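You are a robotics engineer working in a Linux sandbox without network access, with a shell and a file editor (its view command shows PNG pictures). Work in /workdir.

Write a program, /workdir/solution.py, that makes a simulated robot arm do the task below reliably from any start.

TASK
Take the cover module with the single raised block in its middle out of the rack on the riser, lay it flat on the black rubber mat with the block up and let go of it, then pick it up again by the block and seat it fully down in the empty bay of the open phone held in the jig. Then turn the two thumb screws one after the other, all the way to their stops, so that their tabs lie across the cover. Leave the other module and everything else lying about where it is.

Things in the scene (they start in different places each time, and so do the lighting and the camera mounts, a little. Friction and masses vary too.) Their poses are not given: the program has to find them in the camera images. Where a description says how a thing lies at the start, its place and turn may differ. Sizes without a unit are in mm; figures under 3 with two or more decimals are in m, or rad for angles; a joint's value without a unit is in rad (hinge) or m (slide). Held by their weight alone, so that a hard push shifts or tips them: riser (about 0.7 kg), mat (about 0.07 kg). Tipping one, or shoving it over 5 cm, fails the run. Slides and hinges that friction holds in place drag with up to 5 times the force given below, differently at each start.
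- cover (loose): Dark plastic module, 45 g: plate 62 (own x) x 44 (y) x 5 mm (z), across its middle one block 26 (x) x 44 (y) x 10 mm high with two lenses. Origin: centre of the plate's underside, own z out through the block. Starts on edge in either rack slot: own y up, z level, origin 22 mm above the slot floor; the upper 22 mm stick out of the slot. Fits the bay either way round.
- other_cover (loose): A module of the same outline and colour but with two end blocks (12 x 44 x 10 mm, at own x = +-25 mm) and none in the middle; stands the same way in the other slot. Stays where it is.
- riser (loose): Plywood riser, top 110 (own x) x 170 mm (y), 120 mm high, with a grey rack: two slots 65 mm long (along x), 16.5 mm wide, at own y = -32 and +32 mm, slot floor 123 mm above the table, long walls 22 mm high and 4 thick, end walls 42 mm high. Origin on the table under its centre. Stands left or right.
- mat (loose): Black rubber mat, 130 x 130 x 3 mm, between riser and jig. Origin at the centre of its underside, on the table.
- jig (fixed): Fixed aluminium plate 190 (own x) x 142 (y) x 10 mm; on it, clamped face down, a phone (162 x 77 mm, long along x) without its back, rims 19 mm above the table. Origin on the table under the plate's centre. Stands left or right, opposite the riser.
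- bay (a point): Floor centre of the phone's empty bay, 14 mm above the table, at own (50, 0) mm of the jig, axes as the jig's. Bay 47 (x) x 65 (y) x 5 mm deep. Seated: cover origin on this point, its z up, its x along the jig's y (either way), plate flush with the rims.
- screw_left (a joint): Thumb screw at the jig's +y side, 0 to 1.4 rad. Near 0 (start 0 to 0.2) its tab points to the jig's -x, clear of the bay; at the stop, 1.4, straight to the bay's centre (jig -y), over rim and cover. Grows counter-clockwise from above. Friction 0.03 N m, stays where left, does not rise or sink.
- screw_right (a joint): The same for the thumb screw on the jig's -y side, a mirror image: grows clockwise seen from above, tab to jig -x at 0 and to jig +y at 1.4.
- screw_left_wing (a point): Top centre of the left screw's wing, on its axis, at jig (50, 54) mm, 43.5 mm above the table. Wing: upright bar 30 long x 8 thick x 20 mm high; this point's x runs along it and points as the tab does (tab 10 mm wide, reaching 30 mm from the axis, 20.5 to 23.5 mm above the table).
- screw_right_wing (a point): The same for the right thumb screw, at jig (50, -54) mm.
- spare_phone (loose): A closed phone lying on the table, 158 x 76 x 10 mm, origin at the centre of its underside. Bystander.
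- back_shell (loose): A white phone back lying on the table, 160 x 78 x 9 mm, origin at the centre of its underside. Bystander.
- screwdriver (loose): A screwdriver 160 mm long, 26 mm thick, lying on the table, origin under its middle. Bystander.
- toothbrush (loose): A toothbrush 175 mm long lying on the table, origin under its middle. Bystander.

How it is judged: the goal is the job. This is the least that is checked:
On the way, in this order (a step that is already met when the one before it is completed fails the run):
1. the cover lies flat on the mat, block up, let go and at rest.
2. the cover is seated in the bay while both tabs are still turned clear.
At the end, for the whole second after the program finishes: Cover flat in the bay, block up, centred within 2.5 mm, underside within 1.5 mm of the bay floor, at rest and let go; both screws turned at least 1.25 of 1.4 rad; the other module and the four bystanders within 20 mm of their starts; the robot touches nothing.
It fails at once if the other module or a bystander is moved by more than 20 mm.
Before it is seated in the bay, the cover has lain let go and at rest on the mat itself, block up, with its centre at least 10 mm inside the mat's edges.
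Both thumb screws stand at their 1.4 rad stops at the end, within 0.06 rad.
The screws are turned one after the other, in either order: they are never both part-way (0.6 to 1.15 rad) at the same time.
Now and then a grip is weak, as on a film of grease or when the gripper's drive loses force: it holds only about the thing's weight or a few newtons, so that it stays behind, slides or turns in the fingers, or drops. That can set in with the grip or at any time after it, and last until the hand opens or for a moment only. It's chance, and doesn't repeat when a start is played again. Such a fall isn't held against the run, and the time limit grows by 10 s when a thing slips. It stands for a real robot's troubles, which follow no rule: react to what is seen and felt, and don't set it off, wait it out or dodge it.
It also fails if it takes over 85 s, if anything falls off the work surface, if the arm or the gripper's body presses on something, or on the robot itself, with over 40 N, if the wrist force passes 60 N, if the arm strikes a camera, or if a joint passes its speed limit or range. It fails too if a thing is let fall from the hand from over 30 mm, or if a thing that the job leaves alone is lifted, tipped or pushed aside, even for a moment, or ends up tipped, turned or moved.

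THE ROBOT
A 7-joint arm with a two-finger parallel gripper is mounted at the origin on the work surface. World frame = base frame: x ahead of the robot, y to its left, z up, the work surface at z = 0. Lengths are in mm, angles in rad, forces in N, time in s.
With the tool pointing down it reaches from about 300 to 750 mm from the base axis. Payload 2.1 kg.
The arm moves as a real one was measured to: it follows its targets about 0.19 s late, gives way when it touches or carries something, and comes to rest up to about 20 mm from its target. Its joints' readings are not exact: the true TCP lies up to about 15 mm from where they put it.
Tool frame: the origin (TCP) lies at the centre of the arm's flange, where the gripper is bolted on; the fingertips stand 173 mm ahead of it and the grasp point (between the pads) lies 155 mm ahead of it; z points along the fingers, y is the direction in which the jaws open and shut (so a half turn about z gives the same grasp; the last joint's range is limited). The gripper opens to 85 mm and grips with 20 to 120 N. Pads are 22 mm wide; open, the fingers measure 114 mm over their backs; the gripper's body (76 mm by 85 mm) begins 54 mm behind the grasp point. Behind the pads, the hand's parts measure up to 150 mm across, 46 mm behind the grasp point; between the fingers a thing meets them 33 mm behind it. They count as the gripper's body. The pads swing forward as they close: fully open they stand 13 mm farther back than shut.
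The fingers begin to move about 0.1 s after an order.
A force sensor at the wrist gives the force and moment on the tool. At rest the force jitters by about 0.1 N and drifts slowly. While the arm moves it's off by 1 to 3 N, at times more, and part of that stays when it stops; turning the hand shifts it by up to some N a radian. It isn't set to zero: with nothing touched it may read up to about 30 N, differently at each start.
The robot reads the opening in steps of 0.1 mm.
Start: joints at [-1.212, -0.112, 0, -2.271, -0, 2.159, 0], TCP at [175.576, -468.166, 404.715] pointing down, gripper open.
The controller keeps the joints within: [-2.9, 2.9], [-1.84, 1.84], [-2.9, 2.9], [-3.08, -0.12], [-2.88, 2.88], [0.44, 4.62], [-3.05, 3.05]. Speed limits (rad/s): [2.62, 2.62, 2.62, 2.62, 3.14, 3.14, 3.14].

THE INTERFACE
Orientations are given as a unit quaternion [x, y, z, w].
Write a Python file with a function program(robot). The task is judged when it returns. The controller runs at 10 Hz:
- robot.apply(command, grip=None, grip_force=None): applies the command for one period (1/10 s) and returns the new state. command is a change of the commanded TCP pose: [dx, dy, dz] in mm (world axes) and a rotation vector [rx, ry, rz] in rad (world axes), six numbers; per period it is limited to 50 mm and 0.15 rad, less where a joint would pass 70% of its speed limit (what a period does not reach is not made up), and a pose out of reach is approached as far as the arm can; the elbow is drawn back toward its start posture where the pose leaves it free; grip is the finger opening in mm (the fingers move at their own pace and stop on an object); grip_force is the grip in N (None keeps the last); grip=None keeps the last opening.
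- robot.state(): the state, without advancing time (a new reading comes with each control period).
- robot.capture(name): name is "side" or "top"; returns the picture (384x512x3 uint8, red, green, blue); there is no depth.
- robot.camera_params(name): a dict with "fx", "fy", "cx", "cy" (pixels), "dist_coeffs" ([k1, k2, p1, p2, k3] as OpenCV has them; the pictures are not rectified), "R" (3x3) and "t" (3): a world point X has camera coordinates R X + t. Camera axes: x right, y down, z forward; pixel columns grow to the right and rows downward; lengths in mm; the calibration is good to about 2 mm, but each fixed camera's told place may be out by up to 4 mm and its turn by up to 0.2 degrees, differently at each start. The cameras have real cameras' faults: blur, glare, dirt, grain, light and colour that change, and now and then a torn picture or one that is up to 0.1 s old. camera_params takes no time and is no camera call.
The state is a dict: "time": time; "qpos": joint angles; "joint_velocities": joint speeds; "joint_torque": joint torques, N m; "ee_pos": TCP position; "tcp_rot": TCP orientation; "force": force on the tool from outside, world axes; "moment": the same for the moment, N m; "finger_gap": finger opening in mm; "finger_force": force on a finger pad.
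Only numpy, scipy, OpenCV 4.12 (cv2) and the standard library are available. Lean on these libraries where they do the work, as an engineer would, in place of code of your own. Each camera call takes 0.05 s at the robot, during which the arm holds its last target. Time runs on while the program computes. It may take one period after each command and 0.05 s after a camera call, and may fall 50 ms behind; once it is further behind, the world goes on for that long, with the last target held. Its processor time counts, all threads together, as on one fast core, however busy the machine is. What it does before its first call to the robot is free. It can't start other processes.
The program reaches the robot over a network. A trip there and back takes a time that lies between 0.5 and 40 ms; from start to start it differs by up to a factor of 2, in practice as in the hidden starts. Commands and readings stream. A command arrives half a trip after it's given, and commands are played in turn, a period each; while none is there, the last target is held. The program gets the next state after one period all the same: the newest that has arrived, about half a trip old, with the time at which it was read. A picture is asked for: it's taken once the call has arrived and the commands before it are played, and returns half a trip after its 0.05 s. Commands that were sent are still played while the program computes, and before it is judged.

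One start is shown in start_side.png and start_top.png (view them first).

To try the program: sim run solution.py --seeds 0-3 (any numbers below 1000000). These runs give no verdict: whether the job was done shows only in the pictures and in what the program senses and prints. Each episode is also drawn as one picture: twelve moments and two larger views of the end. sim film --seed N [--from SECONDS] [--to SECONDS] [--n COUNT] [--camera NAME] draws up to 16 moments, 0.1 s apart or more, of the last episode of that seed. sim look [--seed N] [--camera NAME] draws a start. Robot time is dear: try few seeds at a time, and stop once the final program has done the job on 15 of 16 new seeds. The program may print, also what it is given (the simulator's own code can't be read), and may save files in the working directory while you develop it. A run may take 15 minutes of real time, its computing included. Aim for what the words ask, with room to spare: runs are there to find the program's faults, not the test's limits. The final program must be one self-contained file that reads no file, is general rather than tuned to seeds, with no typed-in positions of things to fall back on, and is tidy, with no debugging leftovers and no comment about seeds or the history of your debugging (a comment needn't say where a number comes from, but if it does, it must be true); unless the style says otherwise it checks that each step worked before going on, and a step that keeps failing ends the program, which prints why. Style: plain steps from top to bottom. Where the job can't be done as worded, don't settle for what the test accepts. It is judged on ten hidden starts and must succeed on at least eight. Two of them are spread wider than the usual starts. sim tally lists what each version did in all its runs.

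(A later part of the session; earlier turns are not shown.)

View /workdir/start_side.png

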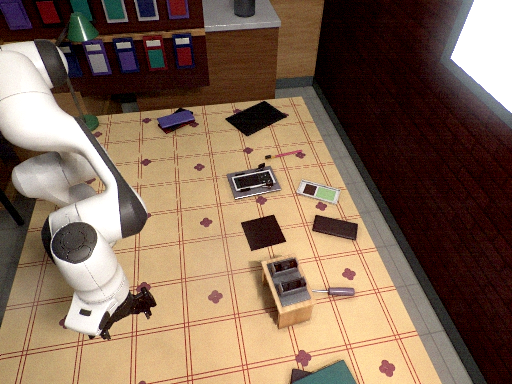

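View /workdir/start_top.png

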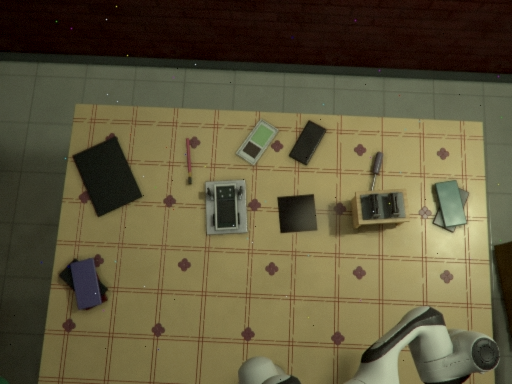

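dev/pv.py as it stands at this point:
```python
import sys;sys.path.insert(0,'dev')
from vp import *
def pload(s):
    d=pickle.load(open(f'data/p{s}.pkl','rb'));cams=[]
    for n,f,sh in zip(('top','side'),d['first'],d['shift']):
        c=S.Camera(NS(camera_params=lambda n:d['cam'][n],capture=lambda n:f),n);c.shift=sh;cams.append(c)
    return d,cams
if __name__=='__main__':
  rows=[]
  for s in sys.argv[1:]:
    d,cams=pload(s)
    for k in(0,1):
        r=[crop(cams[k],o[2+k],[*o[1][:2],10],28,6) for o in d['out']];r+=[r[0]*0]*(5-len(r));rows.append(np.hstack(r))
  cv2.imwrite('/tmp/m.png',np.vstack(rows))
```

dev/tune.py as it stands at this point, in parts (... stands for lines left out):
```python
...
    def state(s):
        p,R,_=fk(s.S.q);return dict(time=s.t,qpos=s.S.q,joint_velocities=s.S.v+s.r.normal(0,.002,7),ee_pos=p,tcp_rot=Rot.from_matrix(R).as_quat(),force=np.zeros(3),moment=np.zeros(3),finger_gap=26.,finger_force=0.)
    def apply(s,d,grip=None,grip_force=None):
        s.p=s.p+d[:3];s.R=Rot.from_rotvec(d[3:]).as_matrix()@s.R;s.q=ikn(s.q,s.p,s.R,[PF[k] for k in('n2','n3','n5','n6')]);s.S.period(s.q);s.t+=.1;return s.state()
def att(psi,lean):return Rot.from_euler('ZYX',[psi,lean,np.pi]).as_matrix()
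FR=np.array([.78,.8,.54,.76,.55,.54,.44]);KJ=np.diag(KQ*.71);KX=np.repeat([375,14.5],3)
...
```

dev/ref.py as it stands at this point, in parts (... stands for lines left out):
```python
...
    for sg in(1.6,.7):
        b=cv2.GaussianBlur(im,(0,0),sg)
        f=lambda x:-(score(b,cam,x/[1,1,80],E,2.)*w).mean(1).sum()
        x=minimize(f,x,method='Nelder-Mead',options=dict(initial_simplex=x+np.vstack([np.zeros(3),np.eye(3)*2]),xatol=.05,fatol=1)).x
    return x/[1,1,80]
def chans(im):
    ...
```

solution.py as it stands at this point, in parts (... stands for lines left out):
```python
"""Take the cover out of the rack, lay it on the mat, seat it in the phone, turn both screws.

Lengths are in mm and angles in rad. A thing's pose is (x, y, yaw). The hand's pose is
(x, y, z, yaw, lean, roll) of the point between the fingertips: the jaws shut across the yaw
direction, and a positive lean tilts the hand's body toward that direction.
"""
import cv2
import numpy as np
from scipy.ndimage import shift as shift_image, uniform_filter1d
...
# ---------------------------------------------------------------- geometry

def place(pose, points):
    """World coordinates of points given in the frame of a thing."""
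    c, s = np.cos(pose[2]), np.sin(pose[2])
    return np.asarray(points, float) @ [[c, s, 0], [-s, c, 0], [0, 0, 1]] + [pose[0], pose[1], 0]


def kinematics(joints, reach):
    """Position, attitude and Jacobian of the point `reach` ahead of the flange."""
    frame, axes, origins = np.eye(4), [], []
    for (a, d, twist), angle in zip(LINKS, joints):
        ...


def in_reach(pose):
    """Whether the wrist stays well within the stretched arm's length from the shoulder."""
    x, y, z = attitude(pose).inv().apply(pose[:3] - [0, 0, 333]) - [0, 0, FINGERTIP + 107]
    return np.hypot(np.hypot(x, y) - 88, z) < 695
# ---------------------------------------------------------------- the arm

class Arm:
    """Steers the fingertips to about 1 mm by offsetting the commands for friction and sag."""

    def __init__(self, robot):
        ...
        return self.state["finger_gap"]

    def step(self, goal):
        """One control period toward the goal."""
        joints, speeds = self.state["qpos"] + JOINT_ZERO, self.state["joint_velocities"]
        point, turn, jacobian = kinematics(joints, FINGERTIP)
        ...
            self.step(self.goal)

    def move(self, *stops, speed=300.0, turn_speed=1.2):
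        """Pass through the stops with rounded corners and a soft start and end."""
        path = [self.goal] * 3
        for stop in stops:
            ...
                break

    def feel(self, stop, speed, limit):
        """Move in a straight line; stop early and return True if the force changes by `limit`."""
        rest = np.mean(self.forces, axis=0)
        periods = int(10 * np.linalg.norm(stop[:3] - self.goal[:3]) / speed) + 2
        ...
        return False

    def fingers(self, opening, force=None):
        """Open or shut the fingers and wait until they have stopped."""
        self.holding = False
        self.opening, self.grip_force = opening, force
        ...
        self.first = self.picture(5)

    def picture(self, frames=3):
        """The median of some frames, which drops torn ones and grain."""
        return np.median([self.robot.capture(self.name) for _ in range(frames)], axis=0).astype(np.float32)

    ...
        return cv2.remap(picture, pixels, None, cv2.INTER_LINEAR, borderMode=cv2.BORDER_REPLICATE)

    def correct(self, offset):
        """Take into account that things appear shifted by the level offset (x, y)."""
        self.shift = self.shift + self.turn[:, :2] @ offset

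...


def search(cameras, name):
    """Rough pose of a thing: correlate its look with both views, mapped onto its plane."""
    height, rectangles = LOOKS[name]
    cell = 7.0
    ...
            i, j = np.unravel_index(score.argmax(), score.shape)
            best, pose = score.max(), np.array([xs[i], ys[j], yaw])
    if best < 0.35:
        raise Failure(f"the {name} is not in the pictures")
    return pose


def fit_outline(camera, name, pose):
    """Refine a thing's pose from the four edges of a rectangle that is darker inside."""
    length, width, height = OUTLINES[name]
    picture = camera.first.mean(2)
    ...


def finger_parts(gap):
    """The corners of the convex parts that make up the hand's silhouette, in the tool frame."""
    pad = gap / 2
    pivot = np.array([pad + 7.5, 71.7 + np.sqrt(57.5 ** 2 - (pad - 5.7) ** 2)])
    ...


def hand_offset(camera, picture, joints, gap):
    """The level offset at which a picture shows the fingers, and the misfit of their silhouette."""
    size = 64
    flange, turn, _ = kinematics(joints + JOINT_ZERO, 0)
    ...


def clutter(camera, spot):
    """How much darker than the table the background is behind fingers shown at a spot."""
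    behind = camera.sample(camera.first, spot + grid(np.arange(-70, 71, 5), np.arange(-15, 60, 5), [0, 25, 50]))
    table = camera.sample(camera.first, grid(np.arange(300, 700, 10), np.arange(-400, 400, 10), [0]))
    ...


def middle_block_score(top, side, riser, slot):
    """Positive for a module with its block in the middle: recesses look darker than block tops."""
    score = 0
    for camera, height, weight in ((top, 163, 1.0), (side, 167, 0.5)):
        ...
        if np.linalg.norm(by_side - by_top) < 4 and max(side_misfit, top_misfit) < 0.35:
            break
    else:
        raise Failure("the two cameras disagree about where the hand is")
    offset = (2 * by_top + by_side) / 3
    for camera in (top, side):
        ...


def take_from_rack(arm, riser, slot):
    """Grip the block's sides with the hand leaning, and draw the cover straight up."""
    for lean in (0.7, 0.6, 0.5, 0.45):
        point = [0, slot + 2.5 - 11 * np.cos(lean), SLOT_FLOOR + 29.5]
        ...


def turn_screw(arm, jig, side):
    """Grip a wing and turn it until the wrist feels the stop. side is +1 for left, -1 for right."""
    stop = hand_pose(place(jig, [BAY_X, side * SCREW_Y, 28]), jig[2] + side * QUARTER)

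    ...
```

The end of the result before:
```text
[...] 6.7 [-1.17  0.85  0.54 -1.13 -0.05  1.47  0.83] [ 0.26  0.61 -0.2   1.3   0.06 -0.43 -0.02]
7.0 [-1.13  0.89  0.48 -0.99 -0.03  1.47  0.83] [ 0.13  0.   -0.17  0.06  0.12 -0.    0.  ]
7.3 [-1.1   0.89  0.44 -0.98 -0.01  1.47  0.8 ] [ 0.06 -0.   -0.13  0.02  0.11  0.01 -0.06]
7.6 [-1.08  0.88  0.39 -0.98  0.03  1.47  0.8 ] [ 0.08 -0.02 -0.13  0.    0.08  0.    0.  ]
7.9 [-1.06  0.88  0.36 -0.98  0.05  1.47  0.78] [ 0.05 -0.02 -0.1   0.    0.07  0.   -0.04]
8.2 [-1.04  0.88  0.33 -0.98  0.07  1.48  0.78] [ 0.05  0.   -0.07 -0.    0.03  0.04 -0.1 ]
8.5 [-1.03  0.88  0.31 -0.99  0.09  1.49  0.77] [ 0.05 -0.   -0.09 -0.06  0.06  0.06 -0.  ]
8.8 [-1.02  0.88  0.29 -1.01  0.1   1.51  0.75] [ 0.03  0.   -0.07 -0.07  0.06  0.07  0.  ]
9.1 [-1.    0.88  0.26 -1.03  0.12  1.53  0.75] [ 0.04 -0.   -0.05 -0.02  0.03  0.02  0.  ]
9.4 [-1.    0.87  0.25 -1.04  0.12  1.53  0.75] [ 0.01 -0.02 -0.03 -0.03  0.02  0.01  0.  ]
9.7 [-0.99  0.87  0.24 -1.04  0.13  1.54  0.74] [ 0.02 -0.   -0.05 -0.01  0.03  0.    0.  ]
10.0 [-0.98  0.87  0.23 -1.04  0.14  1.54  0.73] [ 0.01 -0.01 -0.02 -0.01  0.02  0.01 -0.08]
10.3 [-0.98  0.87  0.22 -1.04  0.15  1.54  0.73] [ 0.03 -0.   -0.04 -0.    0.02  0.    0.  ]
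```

```bash
cd /workdir; python3 - <<'E'
s=open('dev/tune.py').read()
s=s.replace("s.q=ikn(s.q,s.p,s.R,[PF[k] for k in('n2','n3','n5','n6')]);s.S","q=ikn(s.q,s.p,s.R,[PF[k] for k in('n2','n3','n5','n6')]);q=np.clip(q,[-2.9,-1.84,-2.9,-3.08,-2.88,.44,-3.05],[2.9,1.84,2.9,-.47,2.88,4.62,3.05]);k=max(1,np.abs((q-s.q)/np.repeat([.183,.22],[4,3])).max());s.sat=max(getattr(s,'sat',0),np.abs((q-s.q)/np.repeat([.183,.22],[4,3])).max());s.q=s.q+(q-s.q)/k;s.p,s.R,_=fk(s.q);s.S")
open('dev/tune.py','w').write(s)
E
cat > dev/k2.py <<'E'
import sys;sys.path[:0]=['dev','.']
from tune import Fake,np,Pool
import solution as S
def one(a):
    via,v,l=a;o=[]
    for spot in([390,0],[390,160],[570,160],[480,80]):
        F=Fake(0);Q=[];ap=F.apply
        def apply(*a,**k):s=ap(*a,**k);Q.append(s['qpos']);return s
        F.apply=apply;arm=S.Arm(F);arm.move(*[S.hand_pose(p,-S.QUARTER,l) for p in via],S.hand_pose([*spot,240],-S.QUARTER,-.8),speed=v);arm.wait(5)
        o.append([abs(np.array(Q)[:,2]).max(),Q[-1][2],F.sat,len(Q)/10])
    return a,np.array(o).max(0),np.array(o)[:,1]
with Pool(4) as p:
  for r in p.map(one,[(via,v,l) for via in([[400,-220,250]],[[500,-330,250]],[[560,-200,250]],[[440,-440,240],[580,-130,240]],[[380,-480,240],[600,-200,240]]) for v in(330,420) for l in(0,-.4)]):print(*r)
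E
OMP_NUM_THREADS=1 python3 dev/k2.py
```

```text
([[400, -220, 250]], 330, 0) [1.62  1.62  1.231 3.2  ] [1.126 1.62  0.485 0.96 ]
([[400, -220, 250]], 330, -0.4) [1.707 1.703 2.08  3.2  ] [1.164 1.588 0.62  1.703]
([[400, -220, 250]], 420, 0) [1.599 1.599 3.14  2.7  ] [1.136 1.599 0.583 1.111]
([[400, -220, 250]], 420, -0.4) [1.916 1.868 2.64  2.7  ] [1.182 1.576 1.868 1.689]
([[500, -330, 250]], 330, 0) [0.927 0.793 0.597 3.6  ] [0.793 0.769 0.274 0.561]
([[500, -330, 250]], 330, -0.4) [0.909 0.781 0.689 3.6  ] [0.781 0.746 0.304 0.582]
([[500, -330, 250]], 420, 0) [1.019 0.864 0.937 3.   ] [0.827 0.864 0.341 0.62 ]
([[500, -330, 250]], 420, -0.4) [1.024 0.848 0.813 3.   ] [0.831 0.848 0.372 0.648]
([[560, -200, 250]], 330, 0) [0.785 0.705 0.623 3.7  ] [0.705 0.659 0.264 0.513]
([[560, -200, 250]], 330, -0.4) [0.796 0.72  0.605 3.7  ] [0.72  0.658 0.308 0.555]
([[560, -200, 250]], 420, 0) [0.866 0.74  0.762 3.1  ] [0.74  0.735 0.314 0.571]
([[560, -200, 250]], 420, -0.4) [0.891 0.766 0.731 3.1  ] [0.766 0.741 0.357 0.616]
([[440, -440, 240], [580, -130, 240]], 330, 0) [0.653 0.581 0.633 3.9  ] [0.581 0.557 0.219 0.42 ]
([[440, -440, 240], [580, -130, 240]], 330, -0.4) [0.607 0.538 0.793 3.9  ] [0.538 0.515 0.228 0.416]
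([[440, -440, 240], [580, -130, 240]], 420, 0) [0.701 0.6   0.703 3.4  ] [0.596 0.6   0.27  0.447]
([[440, -440, 240], [580, -130, 240]], 420, -0.4) [0.667 0.574 0.892 3.4  ] [0.574 0.567 0.279 0.469]
([[380, -480, 240], [600, -200, 240]], 330, 0) [0.624 0.552 0.598 4.   ] [0.552 0.533 0.185 0.386]
([[380, -480, 240], [600, -200, 240]], 330, -0.4) [0.592 0.526 0.782 4.   ] [0.526 0.504 0.205 0.395]
([[380, -480, 240], [600, -200, 240]], 420, 0) [0.68  0.586 0.661 3.3  ] [0.583 0.586 0.227 0.423]
([[380, -480, 240], [600, -200, 240]], 420, -0.4) [0.666 0.575 0.982 3.3  ] [0.575 0.569 0.253 0.447]
```

```bash
cd /workdir; cat > solution.py <<'E'
"""Take the cover out of the rack, lay it on the mat, seat it in the phone, turn both screws.

Lengths are in mm and angles in rad. A thing's pose is (x, y, yaw). The hand's pose is
(x, y, z, yaw, lean, roll) of the point between the fingertips: the jaws shut across the yaw
direction, and a positive lean tilts the hand's body toward that direction.
The steps of the job are at the end of the file, in do_job.
"""
from collections import namedtuple
from itertools import product

import cv2
import numpy as np
from scipy.ndimage import shift as shift_image, uniform_filter1d
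from scipy.optimize import least_squares, minimize
from scipy.spatial.transform import Rotation

cv2.setNumThreads(1)
QUARTER = np.pi / 2

# The things
MAT_TOP = 3.0
PLATE = 5.0
SLOT_FLOOR = 123.0
SLOTS = (32.0, -32.0)
BAY_X, BAY_FLOOR = 50.0, 14.0
SCREW_Y, SCREW_TRAVEL = 54.0, 1.4

# The arm
LINKS = ((0, 333, 0), (0, 0, -1), (0, 316, 1), (82.5, 0, 1), (-82.5, 384, -1), (0, 0, 1), (88, 107, 1))
FINGERTIP = 173.0
PAD_HALF_WIDTH = 11.0
JOINT_ZERO = np.array([-2.0, 2.0, 7.5, -4.7, 17.0, -8.2, 0.0]) / 1000   # true minus read angle
JOINT_FRICTION = np.array([0.78, 0.80, 0.54, 0.76, 0.55, 0.54, 0.44])   # N m
JOINT_STIFFNESS = np.diag([28.0, 21.0, 36.0, 18.0, 25.0, 18.0, 7.0])    # N m / rad
TOOL_STIFFNESS = np.diag([375.0] * 3 + [14.5] * 3)                      # N / m, N m / rad
JOINT_STEP = np.array([0.14] * 4 + [0.18] * 3)                          # most per period
SAG = 2.5                                                               # N of uncompensated weight
TO_SI = np.array([1e-3] * 3 + [1.0] * 3)

# The grips: the opening to come in with, and the gap that is read when the pads press.
Grip = namedtuple("Grip", "opening gap")
BLOCK_IN_RACK, BLOCK, PLATE_ENDS, WING = Grip(32.5, 23.5), Grip(41.0, 24.0), Grip(80.0, 60.0), Grip(26.0, 6.5)
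GRIP_FORCE = 60.0
SAFE_HEIGHT = 200.0      # of the fingertips, above everything on the table

# A cover at rest: the pose of its middle, with its length across the yaw direction, how far
# its block is tilted from upward toward that direction, and the height of what it rests on.
Cover = namedtuple("Cover", "pose tilt floor")
BLOCK_UP, ON_EDGE, BLOCK_DOWN = 0.0, QUARTER, np.pi
Scene = namedtuple("Scene", "mat jig riser")


class Failure(Exception):
    """The job cannot go on."""


class Setback(Exception):
    """A step did not work and may be tried again."""


# ---------------------------------------------------------------- geometry

def place(pose, points):
    """World coordinates of points given in the frame of a thing."""
    c, s = np.cos(pose[2]), np.sin(pose[2])
    return np.asarray(points, float) @ [[c, s, 0], [-s, c, 0], [0, 0, 1]] + [pose[0], pose[1], 0]


def within(pose, points, length, width):
    """Which of the points lie over a rectangle centred on a thing."""
    own = place((0, 0, -pose[2]), np.asarray(points) - [pose[0], pose[1], 0])
    return (abs(own[..., 0]) < length / 2) & (abs(own[..., 1]) < width / 2)


def floor_height(scene, points):
    """Height of the surface under points: bay, phone, jig plate, mat or table."""
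    bay = (*place(scene.jig, [BAY_X, 0, 0])[:2], scene.jig[2])
    return np.select([within(bay, points, 8, 8), within(scene.jig, points, 162, 77),
                      within(scene.jig, points, 190, 142), within(scene.mat, points, 130, 130)],
                     [BAY_FLOOR, 19.0, 10.0, MAT_TOP], 0.0)


def grid(xs, ys, zs):
    return np.stack(np.meshgrid(xs, ys, zs, indexing="ij"), -1).reshape(len(xs), -1, 3)


def hand_pose(point, yaw, lean=0.0, roll=0.0):
    return np.array([*point, yaw, lean, roll])


def raised(pose, height):
    return pose + [0, 0, height, 0, 0, 0]


def attitude(pose):
    return Rotation.from_euler("ZYX", [pose[3], pose[4], np.pi + pose[5]])


def twist_to(pose, point, turn):
    return np.r_[pose[:3] - point, (attitude(pose) * turn.inv()).as_rotvec()]


def link_frames(joints):
    frames = [np.eye(4)]
    for (a, d, twist), angle in zip(LINKS, joints):
        c, s, flat = np.cos(angle), np.sin(angle), 1 - abs(twist)
        frames.append(frames[-1] @ [[c, -s, 0, a], [s * flat, c * flat, -twist, -twist * d],
                                    [s * twist, c * twist, flat, flat * d], [0, 0, 0, 1]])
    return np.array(frames[1:])


def kinematics(joints, reach):
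    """Position, attitude and Jacobian of the point `reach` ahead of the flange."""
    frames = link_frames(joints)
    axes, origins = frames[:, :3, 2], frames[:, :3, 3]
    point = origins[-1] + reach * axes[-1]
    return point, Rotation.from_matrix(frames[-1, :3, :3]), np.hstack([np.cross(axes, point - origins), axes]).T


def in_reach(pose):
    """Whether the wrist stays well within the stretched arm's length from the shoulder."""
    x, y, z = attitude(pose).inv().apply(pose[:3] - [0, 0, 333]) - [0, 0, FINGERTIP + 107]
    return np.hypot(np.hypot(x, y) - 88, z) < 695


# ---------------------------------------------------------------- the arm

class Arm:
    """Steers the fingertips to about 1 mm by offsetting the commands for friction and sag."""

    def __init__(self, robot):
        self.robot = robot
        self.state = robot.state()
        self.command = self.state["ee_pos"], Rotation.from_quat(self.state["tcp_rot"])
        self.goals = [self.pose] * 3
        self.forces = [self.state["force"]] * 3
        self.trim = np.zeros(6)
        self.opening = None
        self.holding = None

    @property
    def joints(self):
        return self.state["qpos"] + JOINT_ZERO

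    @property
    def pose(self):
        point, turn, _ = kinematics(self.joints, FINGERTIP)
        return hand_pose(point, *(turn * Rotation.from_euler("X", np.pi)).as_euler("ZYX"))

    @property
    def goal(self):
        return self.goals[-1]

    @property
    def gap(self):
        return self.state["finger_gap"]

    def step(self, goal):
        """One control period toward the goal."""
        point, turn, jacobian = kinematics(self.joints, FINGERTIP)
        flange = kinematics(self.joints, 0)[2] * TO_SI[:, None]
        inverse = np.linalg.pinv(jacobian * TO_SI[:, None]) * TO_SI
        speeds = self.state["joint_velocities"]
        velocity = 10 * twist_to(goal, self.goal[:3], attitude(self.goal))
        error = twist_to(self.goals[0], point, turn)      # the arm runs late, so against an older goal
        self.goals = self.goals[1:] + [goal]

        # Push each joint through its friction in the direction in which it should move.
        wanted = inverse @ (velocity + error / 0.35) + speeds - inverse @ jacobian @ speeds
        torque = JOINT_FRICTION * np.tanh(wanted / 0.005) + SAG * flange[2]
        stiffness = JOINT_STIFFNESS + flange.T @ TOOL_STIFFNESS @ flange
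        offset = jacobian @ (np.linalg.solve(stiffness, torque) - JOINT_ZERO)

        # Bounded feedback on what remains, so that the arm stays soft in contact.
        unit = np.repeat([1.0, 0.004], 3)
        slow = 1 / (1 + np.sum((velocity / unit / 75) ** 2))
        error = np.clip(error, -1.3 * unit, 1.3 * unit)
        self.trim = np.clip(self.trim + 0.08 * slow * error, -4 * unit, 4 * unit)
        offset += self.trim + 0.45 * error + 0.04 * slow * (velocity - jacobian @ speeds)

        # Keep within the controller's limits, so that the commanded pose stays known.
        turn = Rotation.from_rotvec(offset[3:]) * attitude(goal)
        point = goal[:3] + offset[:3] - turn.apply([0, 0, FINGERTIP])
        change = np.r_[point - self.command[0], (turn * self.command[1].inv()).as_rotvec()]
        change /= max(1, np.linalg.norm(change[:3]) / 49, np.linalg.norm(change[3:]) / 0.148,
                      np.abs(np.linalg.pinv(flange) @ (change * TO_SI) / JOINT_STEP).max())
        self.command = self.command[0] + change[:3], Rotation.from_rotvec(change[3:]) * self.command[1]
        self.state = self.robot.apply(change, grip=self.opening, grip_force=GRIP_FORCE)
        self.forces = self.forces[1:] + [self.state["force"]]
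        if self.holding and self.gap < self.holding.gap - 5:
            self.holding = None
            raise Setback("the cover slipped out of the fingers")

    def wait(self, periods):
        for _ in range(periods):
            self.step(self.goal)

    def move(self, *stops, speed=320.0, turn_speed=1.2):
        """Pass through the stops with rounded corners and a soft start and end."""
        path = [self.goal] * 3
        for stop in stops:
            way = stop - path[-1]
            seconds = max(np.linalg.norm(way[:3]) / speed, np.linalg.norm(way[3:]) / turn_speed)
            path += list(np.linspace(path[-1], stop, int(10 * seconds) + 2)[1:])
        for goal in uniform_filter1d(np.array(path + [path[-1]] * 2), 5, axis=0, mode="nearest")[1:]:
            self.step(goal)

    def settle(self):
        """Wait in free air until the hand is at its goal."""
        for _ in range(4):
            for _ in range(8):
                self.wait(1)
                point, turn, _ = kinematics(self.joints, FINGERTIP)
                error = twist_to(self.goal, point, turn)
                miss = max(np.linalg.norm(error[:3]), 100 * np.linalg.norm(error[3:]))
                if miss < 1.3:
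                    return
            if miss < 2.5:
                return
            # A lasting error means that the controller cut a command short: make it up.
            shift = error[:3] - np.cross(error[3:], turn.apply([0, 0, FINGERTIP]))
            self.command = self.command[0] - shift, Rotation.from_rotvec(-error[3:]) * self.command[1]
        raise Failure(f"the arm stays {miss:.0f} mm from its goal")

    def feel(self, stop, speed, limit):
        """Move in a straight line; stop early and return True if the force changes by `limit`."""
        rest = np.mean(self.forces, axis=0)
        periods = int(10 * np.linalg.norm(stop[:3] - self.goal[:3]) / speed) + 2
        for goal in [*np.linspace(self.goal, stop, periods)[1:], stop, stop, stop, stop]:
            self.step(goal)
            if np.linalg.norm(self.state["force"] - rest) > limit:
                self.ease()
                return True
        return False

    def ease(self):
        """Stop pressing: take the present position as the goal."""
        self.goals = [np.r_[self.pose[:3], self.goal[3:]]] * 3

    def fingers(self, opening):
        """Open or shut the fingers and wait until they have stopped."""
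        self.holding, self.opening = None, opening
        self.wait(2)
        for _ in range(12):
            before = self.gap
            self.wait(1)
            if abs(self.gap - before) < 0.3:
                break

    def grip(self, grip):
        """Shut the fingers and check that they press firmly on something of the right width."""
        self.fingers(0.0)
        force = self.state["finger_force"]
        if abs(self.gap - grip.gap) > 3 or force < GRIP_FORCE / 2:
            raise Setback(f"a bad grip: the fingers shut to {self.gap:.1f} mm with {force:.0f} N")
        self.holding = grip


# ---------------------------------------------------------------- the cameras

class Camera:
    def __init__(self, robot, name):
        self.robot, self.name = robot, name
        told = robot.camera_params(name)
        self.turn, self.shift = np.array(told["R"]), np.array(told["t"], float)
        self.focal, self.centre = np.array([told["fx"], told["fy"]]), np.array([told["cx"], told["cy"]])
        self.radial = np.array(told["dist_coeffs"])[[4, 1, 0]]
        self.first = self.picture(5)

    @property
    def eye(self):
        return -self.turn.T @ self.shift

    def picture(self, frames=3):
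        """The median of some frames, which drops torn ones and grain."""
        return np.median([self.robot.capture(self.name) for _ in range(frames)], axis=0).astype(np.float32)

    def project(self, points):
        seen = np.asarray(points) @ self.turn.T + self.shift
        flat = seen[..., :2] / seen[..., 2:]
        scale = np.polyval([*self.radial, 1], (flat ** 2).sum(-1, keepdims=True))
        return flat * scale * self.focal + self.centre

    def sample(self, picture, points):
        pixels = self.project(points).astype(np.float32)
        return cv2.remap(picture, pixels, None, cv2.INTER_LINEAR, borderMode=cv2.BORDER_REPLICATE)

    def correct(self, offset):
        """Take into account that things appear shifted by the level offset (x, y)."""
        self.shift = self.shift + self.turn[:, :2] @ offset


def patch(picture, corner, size):
    return cv2.getRectSubPix(picture, (size, size), tuple(corner + (size - 1) / 2))


def draw(polygons, colours, size, fine):
    """Paint the convex hulls of polygons, in order and with smooth edges, into a square patch."""
    canvas = np.zeros((size * fine, size * fine, len(colours[0])), np.uint8)
    for corners, colour in zip(polygons, colours):
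        hull = cv2.convexHull(np.rint(((corners + 0.5) * fine - 0.5) * 16).astype(np.int32))
        cv2.fillConvexPoly(canvas, hull, [255 * float(c) for c in colour], cv2.LINE_8, 4)
    shares = cv2.resize(canvas, (size, size), interpolation=cv2.INTER_AREA).astype(np.float32) / 255
    return cv2.GaussianBlur(shares, (0, 0), 0.6)


# ---------------------------------------------------------------- seeing the mat, jig and riser

# Height of each thing's look, and the look as rectangles (x, y, length, width, light, grey).
LOOKS = {
    "mat": (MAT_TOP, [(0, 0, 160, 160, 0, 0), (0, 0, 130, 130, -1, 0.3)]),
    "jig": (15, [(0, 0, 216, 168, 0, 0), (0, 0, 190, 142, -0.2, 1), (0, 0, 162, 77, 0.1, 1),
                 (0, 0, 147, 65, -1, 0.7)]),
    "riser": (SLOT_FLOOR, [(0, 0, 110, 170, 0, 0), (0, 0, 84, 140, -0.6, 1), (0, 32, 65, 18, -1, 0.7),
                           (0, -32, 65, 18, -1, 0.7)]),
}
# Length, width and height of the mat, of the phone inside its rims, and of the rack's base.
OUTLINES = {"mat": (130, 130, MAT_TOP - 1), "jig": (147, 65, 19), "riser": (83, 141, SLOT_FLOOR)}


def search(cameras, name):
    """Rough pose of a thing: correlate its look with both views, mapped onto its plane."""
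    height, rectangles = LOOKS[name]
    cell = 7.0
    xs, ys = np.arange(230, 830, cell), np.arange(-560, 560, cell)
    maps = []
    for camera in cameras:
        colour = camera.sample(cv2.GaussianBlur(camera.first, (0, 0), 0.7), grid(xs, ys, [height]))
        colour /= np.median(colour, axis=(0, 1))
        grey = np.log((colour[..., 2] + 0.15) / (colour[..., :2].mean(2) + 0.15))
        maps.append(np.dstack([colour.mean(2).clip(0, 1.3), 2 * grey.clip(-0.1, 0.5)]))
    span = np.arange(-19, 20) * cell
    best, pose = 0, None
    for yaw in np.linspace(-0.75, 0.75, 11):
        points = place((0, 0, -yaw), grid(span, span, [0]))
        shares = [np.clip(np.minimum(length / 2 - abs(points[..., :1] - x),
                                     width / 2 - abs(points[..., 1:2] - y)) / cell + 0.5, 0, 1)
                  for x, y, length, width, _, _ in rectangles]
        look = 0
        for share, rectangle in zip(shares, rectangles):
            look = look * (1 - share) + share * rectangle[4:]
        window = shares[0] / shares[0].sum()
        look = (look - (look * window).sum((0, 1))) * shares[0]
        look *= np.sqrt(window.max()) / np.linalg.norm(look)
        score = 0
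        for seen in maps:
            match = sum(cv2.filter2D(seen[..., k], -1, look[..., k]) for k in (0, 1))
            spread = cv2.filter2D((seen ** 2).sum(2), -1, window) - (cv2.filter2D(seen, -1, window) ** 2).sum(2)
            score = score + match / np.sqrt(spread + 0.01) / len(maps)
        if score.max() > best:
            i, j = np.unravel_index(score.argmax(), score.shape)
            best, pose = score.max(), np.array([xs[i], ys[j], yaw])
    if best < 0.35:
        raise Failure(f"the {name} is not in the pictures")
    return pose


def fit_outline(camera, name, pose):
    """Refine a thing's pose from the four edges of a rectangle that is darker inside."""
    length, width, height = OUTLINES[name]
    picture = camera.first.mean(2)
    if name == "riser":
        # Shadows fall across the rack, so take the mix of colours in which its grey is black.
        inside = place(pose, grid(np.arange(-30, 31, 5), [-55, -5, 0, 5, 55], [height]))
        grey = np.median(camera.sample(camera.first, inside), axis=(0, 1)) + 1
        picture = camera.first[..., :2].mean(2) - camera.first[..., 2] * grey[:2].mean() / grey[2]
    for reach in (12, 7, 7):
        across = np.arange(-reach, reach + 0.1, 0.5)
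        rows, shifts = [], []
        for k, (depth, span) in enumerate([(length, width), (width, length)] * 2):
            edge = pose + [0, 0, k * QUARTER]
            for along in np.array([-0.3, 0, 0.3]) * span:
                strip = grid(depth / 2 + across, along + np.linspace(-0.13, 0.13, 9) * span, [height])
                slope = np.gradient(camera.sample(picture, place(edge, strip)).mean(1))
                shifts.append(np.average(across, weights=(slope - slope.max() / 2).clip(1e-9)))
                rows.append([np.cos(edge[2]), np.sin(edge[2]), -along, k % 2, 1 - k % 2])
        rows = np.array(rows)       # unknowns: the pose, and how much blur widens the rectangle
        pose = pose + least_squares(lambda x: rows @ x - shifts, np.zeros(5), lambda x: rows,
                                    loss="soft_l1", f_scale=0.5).x[:3]
    return pose


def middle_block_score(top, side, riser, slot):
    """Positive for a module with its block in the middle: recesses look darker than block tops."""
    score = 0
    for camera, height, weight in ((top, 163, 1.0), (side, 167, 0.5)):
        for xs, sign in (([-8, -4, 0, 4, 8], 1), ([-26, -23, -20, 20, 23, 26], -1)):
            points = place(riser, grid(xs, slot - np.array([1.5, 3, 5]), [height]))
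            score += sign * weight * np.log(camera.sample(camera.first, points).mean() + 10)
    return score


# ---------------------------------------------------------------- seeing the hand

def finger_parts(gap):
    """The corners of the convex parts that make up the hand's silhouette, in the tool frame."""
    pad = gap / 2
    pivot = np.array([pad + 7.5, 71.7 + np.sqrt(57.5 ** 2 - (pad - 5.7) ** 2)])
    heel, knuckle = pivot + [18, -6.5], pivot + [11.9, -53.8]
    ring = np.array([(np.cos(a), np.sin(a)) for a in np.arange(8) * np.pi / 4])

    def bar(one, other, radius):
        return np.vstack([one + radius * ring, other + radius * ring])

    tip, root = pivot[1] + 40.7, pivot[1] + 5
    profiles = [(6.6, [(pad + 0.5, tip), (pad + 11, tip), (pad + 0.5, root), (pad + 14, root)]),
                (6.7, bar(pivot, heel, 5.6)), (13.6, bar((13.2, 71.7), pivot, 5.4)),
                (12.0, bar(knuckle, heel, 5.3)),
                (9.8, [(0, 30), (37, 30), (39.2, 70), (18.4, 99.4), (0, 99.4)])]
    return [np.array([(x, side * y, z) for x in (-half, half) for y, z in profile])
            for half, profile in profiles for side in (-1, 1)]


def clutter(camera, spot):
    """How much darker than the table the background is behind fingers shown at a spot."""
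    behind = camera.sample(camera.first, spot + grid(np.arange(-70, 71, 5), np.arange(-15, 60, 5), [0, 25, 50]))
    table = camera.sample(camera.first, grid(np.arange(300, 700, 10), np.arange(-400, 400, 10), [0]))
    return np.mean(np.clip(1 - behind.mean(2) / np.median(table.mean(2)), 0, 1))


def hand_offset(camera, picture, joints, gap):
    """The level offset at which a picture shows the fingers, and the misfit of their silhouette."""
    size = 64
    flange, turn, _ = kinematics(joints, 0)
    middle = flange + turn.apply([0, 0, 130])
    corner = np.rint(camera.project(middle) - size / 2)

    def silhouette(parts):
        outlines = [camera.project(turn.apply(part) + flange) - corner for part in parts]
        return draw(outlines, [[1]] * len(parts), size, 8)

    seen, behind = patch(picture.mean(2), corner, size), patch(camera.first.mean(2), corner, size)
    hand = silhouette(finger_parts(gap))
    front = silhouette([[(x, side * y, z) for x in (-20, 20) for side in (-1, 1) for y, z in ((80, 85), (55, 182))]])
    near = (front > 0.5) & (cv2.dilate(hand, np.ones((7, 7))) > 0.3)
    moved = np.zeros(2)
    for reach in (6, 1):
        whole = np.rint(moved).astype(int)
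        window, share = np.roll(near, whole, (0, 1)), np.roll(hand, whole, (0, 1))
        light = np.percentile((seen / (behind + 1))[window & (share < 0.05)], 60)
        contrast = light * behind - np.percentile(seen[window & (share > 0.7)], 25)
        darkening = (light * behind - seen) / np.median(contrast[window])
        contrast /= np.median(contrast[window])
        tries = whole + np.mgrid[-reach:reach + 1, -reach:reach + 1].reshape(2, -1).T
        whole = min(tries, key=lambda t: np.abs(np.roll(darkening, -t, (0, 1))
                                                - hand * np.roll(contrast, -t, (0, 1)))[near].mean())
        window = np.roll(near, whole, (0, 1))
        fit = least_squares(lambda t: (darkening - shift_image(hand, t, order=2) * contrast)[window],
                            whole + 0.01, loss="soft_l1", f_scale=0.2, xtol=1e-3)
        moved = fit.x
    per_mm = (camera.project(middle + np.eye(3)[:2]) - camera.project(middle)).T
    return np.linalg.solve(per_mm, moved[::-1]), np.abs(fit.fun).mean()


# ---------------------------------------------------------------- seeing a loose cover

def cover_faces():
    """Corners, normal and paint (facing x, y or z, or gold) of the faces: plate, contacts, block."""
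    def box(low, high):
        corners = np.array(list(product(*zip(low, high))), float)
        return [(corners[corners[:, k] == bound[k]], sign * np.eye(3)[k], k)
                for k in range(3) for sign, bound in ((-1, low), (1, high))]

    contacts = [(grid([-9, 9], [side * 17.5, side * 27.5], [-2.5]).reshape(4, 3), [0, 0, 1], 3) for side in (-1, 1)]
    faces = box((-22, -31, -7.5), (22, 31, -2.5)) + contacts + box((-22, -13, -2.5), (22, 13, 7.5))
    return [np.array(column) for column in zip(*faces)]


FACE_CORNERS, FACE_NORMALS, FACE_PAINTS = cover_faces()


class Change:
    """A camera's present picture beside its first one."""
    SIZE = 40

    def __init__(self, camera, joints):
        self.camera, self.seen = camera, camera.picture()
        ratio = ((self.seen + 8) / (camera.first + 8))[::2, ::2]
        light = cv2.medianBlur((100 * ratio).clip(0, 255).astype(np.uint8), 27).astype(np.float32) / 100
        self.behind = (camera.first + 8) * cv2.resize(light, self.seen.shape[1::-1]) - 8
        self.valid = np.ones(self.seen.shape[:2], np.float32)
        spine = np.vstack([link_frames(joints)[:, :3, 3], kinematics(joints, FINGERTIP - 50)[0]])
        cv2.polylines(self.valid, [camera.project(spine).astype(np.int32)], False, 0, 56)

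    @staticmethod
    def misfit(residual, behind):
        """Per pixel, how badly a residual is explained by grain or a shadow on the background."""
        shadow = np.clip((residual * behind).sum(-1) / ((behind ** 2).sum(-1) + 1), -0.45, 0)
        return np.log1p(((residual - 0.9 * shadow[..., None] * behind) ** 2).mean(-1) / 6 ** 2)

    def evidence(self, points):
        """How much has changed in a cover-sized spot around each of the points."""
        changed = (self.misfit(self.seen - self.behind, self.behind) > 1) * self.valid
        solid = cv2.morphologyEx(changed, cv2.MORPH_OPEN, np.ones((2, 2)), anchor=(0, 0))
        return self.camera.sample(cv2.GaussianBlur(solid * changed, (0, 0), 4.5), points)

    def scorer(self, point):
        """A function that tells how much of the change around a point a given cover explains."""
        corner = np.rint(self.camera.project(point) - self.SIZE / 2)
        seen, behind = (patch(p, corner, self.SIZE).reshape(-1, 3) for p in (self.seen, self.behind))
        valid = patch(self.valid, corner, self.SIZE).ravel()
        without = self.misfit(seen - behind, behind) @ valid

        def score(cover):
            turn = Rotation.from_euler("ZY", [cover.pose[2], cover.tilt]).as_matrix()
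            middle = np.array([*cover.pose[:2], cover.floor + (22 if cover.tilt == ON_EDGE else 7.5)])
            view = (self.camera.eye - middle) @ turn
            shown = np.flatnonzero(FACE_NORMALS @ view > 0)[::1 if view[2] > 0 else -1]
            outlines = self.camera.project(FACE_CORNERS[shown] @ turn.T + middle) - corner
            shares = draw(outlines, np.eye(4)[FACE_PAINTS[shown]], self.SIZE, 4).reshape(-1, 4)
            uncovered = behind * (1 - shares.sum(1, keepdims=True))
            weighted = shares.T * valid
            colours = np.linalg.solve(weighted @ shares + 0.1 * np.eye(4), weighted @ (seen - uncovered))
            return without - self.misfit(seen - uncovered - shares @ colours, uncovered) @ valid

        return score


def find_cover(changes, scene):
    """The cover where it lies outside the rack, or None."""
    points = grid(np.arange(330, 760, 4.0), np.arange(-500, 500, 4.0), [10.0])
    points[..., 2] += floor_height(scene, points)
    by_top, by_side = (change.evidence(points) for change in changes)
    evidence = (by_top + 0.1) * (by_side + 0.1) * ~within(scene.riser, points, 130, 190)
    point = points.reshape(-1, 3)[evidence.argmax()]
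    scorers = [change.scorer(point) for change in changes]

    def cover_at(x, y, arc, tilt):
        return Cover(np.array([x, y, arc / 30]), tilt, float(floor_height(scene, [x, y, 0])))

    def cost(pose, tilt):
        cover = cover_at(*pose, tilt)
        return -sum(score(cover) for score in scorers)

    def refine(pose, tilt, step, tolerance):
        options = {"initial_simplex": pose + step * np.eye(4, 3, -1), "xatol": tolerance, "fatol": np.inf}
        fit = minimize(cost, pose, (tilt,), method="Nelder-Mead", options=options)
        return fit.fun + (25 if tilt == BLOCK_UP else 0), fit.x, tilt     # gold must pay for its paint

    fits = []
    for tilt, first_yaw in ((BLOCK_UP, 0), (BLOCK_DOWN, 0), (ON_EDGE, 0), (ON_EDGE, -np.pi)):
        starts = [np.array([*point[:2], 30 * (first_yaw + yaw)]) for yaw in np.arange(8) * np.pi / 8]
        fits.append(refine(min(starts, key=lambda pose: cost(pose, tilt)), tilt, 6, 1.5))
    print("fits", point, [(round(-f[0]), f[1][:2].round().tolist()) for f in fits])
    fits = [refine(pose, tilt, 3, 0.3) for _, pose, tilt in sorted(fits, key=lambda fit: fit[0])[:2]]
    least, pose, tilt = min(fits, key=lambda fit: fit[0])
    print("fits", [round(-f[0]) for f in fits], cover_at(*pose, tilt))
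    return cover_at(*pose, tilt) if least < -60 else None


# ---------------------------------------------------------------- the steps

def survey(arm, top, side):
    """Find the mat, the jig and the riser, and line both cameras up with the arm."""
    rough = {name: search((top, side), name) for name in Scene._fields}
    poses = {name: fit_outline(top, name, rough[name]) for name in rough}
    between = [fit_outline(side, name, rough[name]) - poses[name] for name in ("mat", "jig")]
    side.correct(np.mean(between, axis=0)[:2])

    # Show the fingers to both cameras against bare table. The wide swing keeps the elbow up.
    spots = grid(np.arange(420, 600, 30), np.arange(0, 161, 40), [240]).reshape(-1, 3)
    spots = sorted(spots, key=lambda spot: clutter(top, spot) + clutter(side, spot))
    arm.opening = BLOCK.opening
    swing = [hand_pose([560, -200, 250], -QUARTER)]
    for spot in spots[:9:4]:
        arm.move(*swing, hand_pose(spot, -QUARTER, -0.8), speed=400)
        swing = []
        arm.settle()
        arm.wait(2)
        sights = []
        for camera in (side, top):
            before, picture = arm.joints, camera.picture()
            arm.state = arm.robot.state()
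            sights.append((camera, picture, (before + arm.joints) / 2, arm.gap))
        (by_side, side_misfit), (by_top, top_misfit) = (hand_offset(*sight) for sight in sights)
        print("hand", by_side, side_misfit, by_top, top_misfit)
        if np.linalg.norm(by_side - by_top) < 4.5 and max(side_misfit, top_misfit) < 0.4:
            offset = (2 * by_top + by_side) / 3
            top.correct(offset)
            side.correct(offset)
            return Scene(*(poses[name] - [*offset, 0] for name in Scene._fields))
    raise Failure("the two cameras disagree about where the hand is")


def take_from_rack(arm, riser, slot):
    """Grip the block's sides with the hand leaning, and draw the cover straight up."""
    sideways = [0.0, -2.5, 2.5]
    for _ in range(5):
        for lean in (0.7, 0.6, 0.5, 0.45):
            # The pads' upper corners just reach the plate, their ends stay above the slot's wall.
            point = [sideways[0], slot + 2.5 - PAD_HALF_WIDTH * np.cos(lean), SLOT_FLOOR + 29.5]
            grip = hand_pose(place(riser, point), riser[2] - QUARTER, lean)
            if in_reach(raised(grip, 50)):
                break
        above = grip + np.r_[place((0, 0, riser[2]), [0, -6, 26]), 0, 0, 0]
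        arm.opening = BLOCK_IN_RACK.opening
        arm.move(raised(above, 25), above)
        arm.settle()
        try:
            if arm.feel(grip, 30, 3.0) and arm.pose[2] > grip[2] + 3:
                sideways = np.roll(sideways, -1)
                raise Setback("a finger met something on the way into the rack")
            print("at", arm.pose - grip)
            arm.grip(BLOCK_IN_RACK)
            for height in np.r_[1, 3, 6, 10:50:6]:
                arm.step(raised(grip, height))
                if arm.state["finger_force"] < GRIP_FORCE / 2:
                    arm.holding = None
                    arm.feel(grip, 60, 3.0)
                    raise Setback("the grip went weak in the rack")
            return
        except Setback as setback:
            print(f"Trying again: {setback}.")
            arm.fingers(BLOCK_IN_RACK.opening)
            arm.move(raised(arm.goal, 30), speed=100)
    raise Failure("the cover does not come out of the rack")


def mat_yaw(scene):
    """The hand's yaw at the mat for which a negative lean takes it away from the riser."""
    mat = scene.mat
    return np.arctan2(mat[1], mat[0]) + np.sign(scene.riser[1] - mat[1]) * 1.3


def put_down(arm, route, down, grip):
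    """Carry the cover along a route, lower it until it rests, and let go."""
    arm.move(*route, raised(down, 30), raised(down, 12))
    arm.settle()
    if not arm.feel(raised(down, -10), 16, 2.5):
        raise Setback("the cover did not meet the mat")
    print("put", arm.pose - down, arm.state["finger_force"])
    arm.fingers(grip.opening + 4)


def lay_on_mat(arm, scene):
    """Take the cover from above the rack, turn it block up and lay it flat on the mat."""
    yaw, start = mat_yaw(scene), arm.goal
    down = hand_pose(place((*scene.mat[:2], yaw), [-6, 0, MAT_TOP + PLATE + PAD_HALF_WIDTH * np.cos(start[4])]),
                     yaw, start[4] - QUARTER)
    away = scene.mat[:2] - scene.riser[:2]
    beside = hand_pose([*(scene.riser[:2] + 185 * away / np.linalg.norm(away)), 215], start[3])
    beside[3] += np.clip(yaw - start[3], -0.7, 0.7)
    low = hand_pose([*scene.mat[:2], 60], yaw - np.clip(yaw - beside[3], -0.4, 0.4))
    put_down(arm, [raised(start, 6), start + [0, 0, 25, 0, -0.1, 0], beside, low], down, BLOCK)


def look_for_cover(arm, cameras, scene):
    """Let go, take the hand out of the cameras' way, and find the cover."""
    here = arm.goal
    back = hand_pose([305, np.clip(here[1] + 90, -200, 200), SAFE_HEIGHT], here[3])
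    over = np.r_[here[:2], max(here[2] + 30, 90), here[3], here[4] / 2, 0]
    beside = hand_pose([*(here[:2] + back[:2]) / 2, max(SAFE_HEIGHT - 20, here[2])], here[3])
    arm.move(raised(here, 20), over, beside, back, speed=400)
    for _ in range(2):
        arm.wait(2)
        cover = find_cover([Change(camera, arm.joints) for camera in cameras], scene)
        if cover:
            return cover
    raise Failure("the cover is nowhere to be seen")


def reach_for(arm, grip_pose, grip):
    """Come down over a loose cover with open fingers."""
    arm.opening = grip.opening
    high = hand_pose([*(grip_pose[:2] + arm.goal[:2]) / 2, arm.goal[2]], (grip_pose[3] + arm.goal[3]) / 2)
    arm.move(high, raised(grip_pose, 90), raised(grip_pose, 22), speed=400)
    arm.settle()


def nearest_half_turn(yaw, wanted):
    return yaw + np.pi * np.round((wanted - yaw) / np.pi)


def pick_by_block(arm, cover):
    """Grip the block from above, with the fingertips on the plate."""
    pose = hand_pose([*cover.pose[:2], cover.floor + PLATE - 1], nearest_half_turn(cover.pose[2], arm.goal[3] / 3))
    reach_for(arm, pose, BLOCK)
    arm.feel(raised(pose, -4), 25, 3.0)
    print("pick", arm.pose - pose)
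    if arm.pose[2] > pose[2] + 7:
        raise Setback("a finger landed on the block")
    arm.goals = [raised(arm.goal, 1.5)] * 3      # the pads swing forward as they shut
    arm.grip(BLOCK)


def return_to_mat(arm, scene, cover):
    """Bring a dropped cover to the mat, rolling it toward block up if it needs that."""
    yaw = nearest_half_turn(cover.pose[2], 0)
    if cover.tilt == BLOCK_UP:
        pick_by_block(arm, cover)
        down, grip = hand_pose([*scene.mat[:2], MAT_TOP + PLATE], arm.goal[3]), BLOCK
    else:
        # Held by its ends, the cover rolls as the hand's lean changes.
        if cover.tilt == ON_EDGE:
            sense = np.cos(yaw - cover.pose[2])
            pose = hand_pose(place(cover.pose, [-5, 0, cover.floor + 20]), yaw)
        else:
            from_riser = cover.pose[:2] - scene.riser[:2]
            sense = np.sign(from_riser @ [np.cos(yaw), np.sin(yaw)])
            pose = hand_pose([*cover.pose[:2], cover.floor + 6], yaw, 0.4 * sense)
        reach_for(arm, pose, PLATE_ENDS)
        if arm.feel(pose, 30, 3.0) and arm.pose[2] > pose[2] + 5:
            raise Setback("a finger met something beside the cover")
        arm.grip(PLATE_ENDS)
        facing = (*scene.mat[:2], mat_yaw(scene))
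        down = hand_pose(place(facing, [10, 0, MAT_TOP + 23]), nearest_half_turn(facing[2], 0), -1.0 * sense)
        if sense < 0:
            down[3] = facing[2] - np.pi * np.sign(facing[2])
        else:
            down[3] = facing[2]
        grip = PLATE_ENDS
    up = hand_pose([*arm.goal[:2], 85], arm.goal[3])
    put_down(arm, [raised(arm.goal, 30), up, hand_pose([*scene.mat[:2], 85], down[3])], down, grip)


def seat(arm, jig):
    """Dip one corner of the cover into the bay, slide it into the bay's corner, level it, let go."""
    seated = hand_pose(place(jig, [BAY_X, 0, BAY_FLOOR + PLATE]), jig[2])

    def at(x, y, z, tilt):
        return seated + np.r_[place((0, 0, jig[2]), [x, y, z]), 0, 0.09 * tilt, 0.07 * tilt]

    here = lambda: np.round(np.r_[place((0, 0, -jig[2]), (arm.pose - seated)[:3]), (arm.pose - seated)[3:] * 100], 1)
    arm.move(raised(arm.goal, 55), at(-4, 4, 52, 1), at(-4, 4, 17, 1))
    arm.settle()
    if not arm.feel(at(-4, 4, -2, 1), 16, 2.5):
        raise Setback("the cover did not meet the phone")
    print("dip", here(), arm.state["finger_force"])
    arm.move(at(-3, 3, 1, 1), at(9, -9, 1, 1), speed=18)
    print("corner", here())
    arm.move(at(6, -6, -3, 0), turn_speed=0.2)
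    arm.wait(1)
    print("level", here())
    centred = raised(seated, -4)
    centred[:2] = arm.pose[:2] + place((0, 0, jig[2]), [-1.5, 1.5, 0])[:2]
    arm.move(centred)
    arm.wait(2)
    print("press", here())

    # With the block let go, the fingertips press on the plate: it must be flush with the rims.
    arm.fingers(BLOCK_IN_RACK.opening)
    arm.wait(2)
    proud = arm.pose[2] - seated[2]
    print("free", here())
    arm.ease()
    if abs(proud) > 2:
        raise Setback(f"the plate is {proud:.1f} mm off the rims' height")


def turn_screw(arm, jig, side):
    """Grip a wing and turn it until the wrist feels the stop. side is +1 for left, -1 for right."""
    stop = hand_pose(place(jig, [BAY_X, side * SCREW_Y, 28]), jig[2] + side * QUARTER)

    def short_of_stop(angle):
        return stop - [0, 0, 0, side * angle, 0, 0]

    left = SCREW_TRAVEL - 0.1
    for _ in range(4):
        start = short_of_stop(left)
        arm.opening = WING.opening + (0 if left == SCREW_TRAVEL - 0.1 else 14)
        arm.move(np.r_[arm.goal[:2], 62, arm.goal[3:]], raised(start, 32), raised(start, 22))
        arm.settle()
        try:
            if arm.feel(start, 45, 4.0) and arm.pose[2] > start[2] + 5:
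                raise Setback("a finger landed on the wing")
            arm.grip(WING)
            rest = arm.state["moment"][2]
            for angle in np.r_[np.arange(left - 0.05, 0.2, -0.09), 0.16, 0.12, np.arange(0.09, -0.16, -0.025)]:
                arm.step(short_of_stop(angle))
                torque = side * (rest - arm.state["moment"][2])
                left = side * (stop[3] - arm.pose[3])
                if torque > 0.5 and angle < 0.15 or arm.gap > WING.gap + 3:
                    break
            print("screw", left, torque, arm.gap, arm.state["finger_force"])
            done = torque > 0.5 and abs(left) < 0.06 and arm.gap < WING.gap + 1 and arm.state["finger_force"] > GRIP_FORCE / 2
            arm.goals = [short_of_stop(left)] * 3
            if not done:
                left = max(left, 0) + 0.15
                raise Setback("the screw is not felt at its stop")
            arm.fingers(WING.opening)
            return
        except Setback as setback:
            print(f"Trying again: {setback}.")
            arm.fingers(WING.opening + 14)
    raise Failure("a screw does not turn to its stop")


def do_job(robot):
    cameras = top, side = Camera(robot, "top"), Camera(robot, "side")
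    arm = Arm(robot)
    scene = survey(arm, top, side)
    slot = max(SLOTS, key=lambda slot: middle_block_score(top, side, scene.riser, slot))
    print(scene, [middle_block_score(top, side, scene.riser, slot) for slot in SLOTS])

    take_from_rack(arm, scene.riser, slot)
    try:
        lay_on_mat(arm, scene)
    except Setback as setback:
        print(f"Trying again: {setback}.")
        arm.fingers(BLOCK.opening)

    has_lain_on_mat = False
    for _ in range(7):
        cover = look_for_cover(arm, cameras, scene)
        block_up = cover.tilt == BLOCK_UP
        has_lain_on_mat |= block_up and within(scene.mat, [*cover.pose[:2], 0], 90, 90)
        try:
            if block_up and has_lain_on_mat:
                pick_by_block(arm, cover)
                seat(arm, scene.jig)
                break
            return_to_mat(arm, scene, cover)
        except Setback as setback:
            print(f"Trying again: {setback}.")
            arm.fingers(max(arm.gap + 12, BLOCK.opening))
    else:
        raise Failure("the cover does not go into the bay")

    turn_screw(arm, scene.jig, +1)
    turn_screw(arm, scene.jig, -1)
    arm.move(raised(arm.goal, 70))
    arm.wait(2)


def program(robot):
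    try:
        do_job(robot)
        print("Done: the cover is seated and both screws are at their stops.")
    except Failure as failure:
        print(f"Stopped: {failure}.")
E
cat > dev/ft.py <<'E'
import sys,time;sys.path.insert(0,'dev')
from pv import *
np.set_printoptions(suppress=True,precision=2,linewidth=200)
for s in sys.argv[1:]:
    d,cams=pload(s);scene=S.Scene(*d['scene'])
    for tag,c,a,b,st in d['out']:
        cams[0].picture=lambda:a;cams[1].picture=lambda:b;t=time.process_time();print('==',tag,c)
        r=S.find_cover([S.Change(k,st['qpos']+S.JOINT_ZERO) for k in cams],scene);print('   ',round(time.process_time()-t,2))
E
OMP_NUM_THREADS=1 python3 dev/ft.py 21 20
```

```text
== edge table [457.86 -17.01  -1.57   1.57   0.  ]
fits [454. -12.  10.] [(-206, [463.0, -11.0]), (-66, [458.0, -11.0]), (469, [457.0, -15.0]), (586, [459.0, -17.0])]
fits [602, 477] Cover(pose=array([459.16, -17.37,  -1.54]), tilt=1.5707963267948966, floor=0.0)
    0.74
== edge mat [602.78  26.94  -1.52   1.57   3.  ]
fits [606.  36.  13.] [(-37, [609.0, 35.0]), (-15, [598.0, 23.0]), (79, [600.0, 31.0]), (228, [602.0, 29.0])]
fits [247, 83] Cover(pose=array([602.39,  28.98,  -1.51]), tilt=1.5707963267948966, floor=3.0)
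    0.45
== down mat [582.86 -13.61  -1.57   3.14   3.  ]
fits [586.  -8.  13.] [(912, [588.0, -10.0]), (1044, [585.0, -11.0]), (479, [581.0, -13.0]), (463, [588.0, -12.0])]
fits [1051, 930] Cover(pose=array([584.06, -11.49,   1.6 ]), tilt=3.141592653589793, floor=3.0)
    0.34
== down table [457.86 -22.91   0.47   3.14   0.  ]
fits [454. -24.  10.] [(1295, [456.0, -26.0]), (1464, [456.0, -26.0]), (723, [456.0, -31.0]), (685, [453.0, -39.0])]
fits [1480, 1331] Cover(pose=array([456.81, -26.3 ,   0.5 ]), tilt=3.141592653589793, floor=0.0)
    0.36
== edge mat? [582.86   7.09   1.57   1.57   3.  ]
fits [586. -24.  13.] [(706, [584.0, -25.0]), (372, [582.0, -25.0]), (216, [585.0, -20.0]), (223, [584.0, -29.0])]
fits [708, 376] Cover(pose=array([583.75, -25.02,   1.57]), tilt=0.0, floor=3.0)
    0.45
== edge table [433.34 -68.75   1.57   1.57   0.  ]
fits [ 350. -384.   10.] [(1691, [349.0, -385.0]), (1719, [351.0, -385.0]), (1194, [329.0, -405.0]), (1213, [345.0, -408.0])]
fits [1745, 1694] Cover(pose=array([ 350.85, -384.62,   -0.05]), tilt=3.141592653589793, floor=0.0)
    0.54
== edge mat [557.76 -89.66   0.91   1.57   3.  ]
fits [ 350. -388.   10.] [(1933, [336.0, -399.0]), (1728, [351.0, -383.0]), (1189, [340.0, -398.0]), (1226, [343.0, -408.0])]
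fits [1933, 1746] Cover(pose=array([ 337.25, -398.43,    1.88]), tilt=0.0, floor=0.0)
    0.56
== down mat [558.34 -72.15   1.57   3.14   3.  ]
fits [ 430. -204.   10.] [(1229, [399.0, -194.0]), (1237, [397.0, -195.0]), (802, [398.0, -204.0]), (772, [398.0, -205.0])]
fits [1267, 1261] Cover(pose=array([ 397.97, -194.09,    1.54]), tilt=3.141592653589793, floor=0.0)
    0.5
== down table [433.34 -62.85   0.69   3.14   0.  ]
fits [ 350. -380.   10.] [(1470, [350.0, -381.0]), (1523, [350.0, -385.0]), (820, [350.0, -380.0]), (840, [349.0, -380.0])]
fits [1533, 1476] Cover(pose=array([ 349.88, -384.69,    2.98]), tilt=3.141592653589793, floor=0.0)
    0.39
== edge mat? [558.34 -92.85  -1.57   1.57   3.  ]
fits [ 358. -388.   10.] [(1712, [355.0, -383.0]), (1773, [352.0, -384.0]), (1185, [347.0, -399.0]), (1061, [356.0, -394.0])]
fits [1777, 1725] Cover(pose=array([ 355.28, -383.97,    2.9 ]), tilt=3.141592653589793, floor=0.0)
    0.37
```

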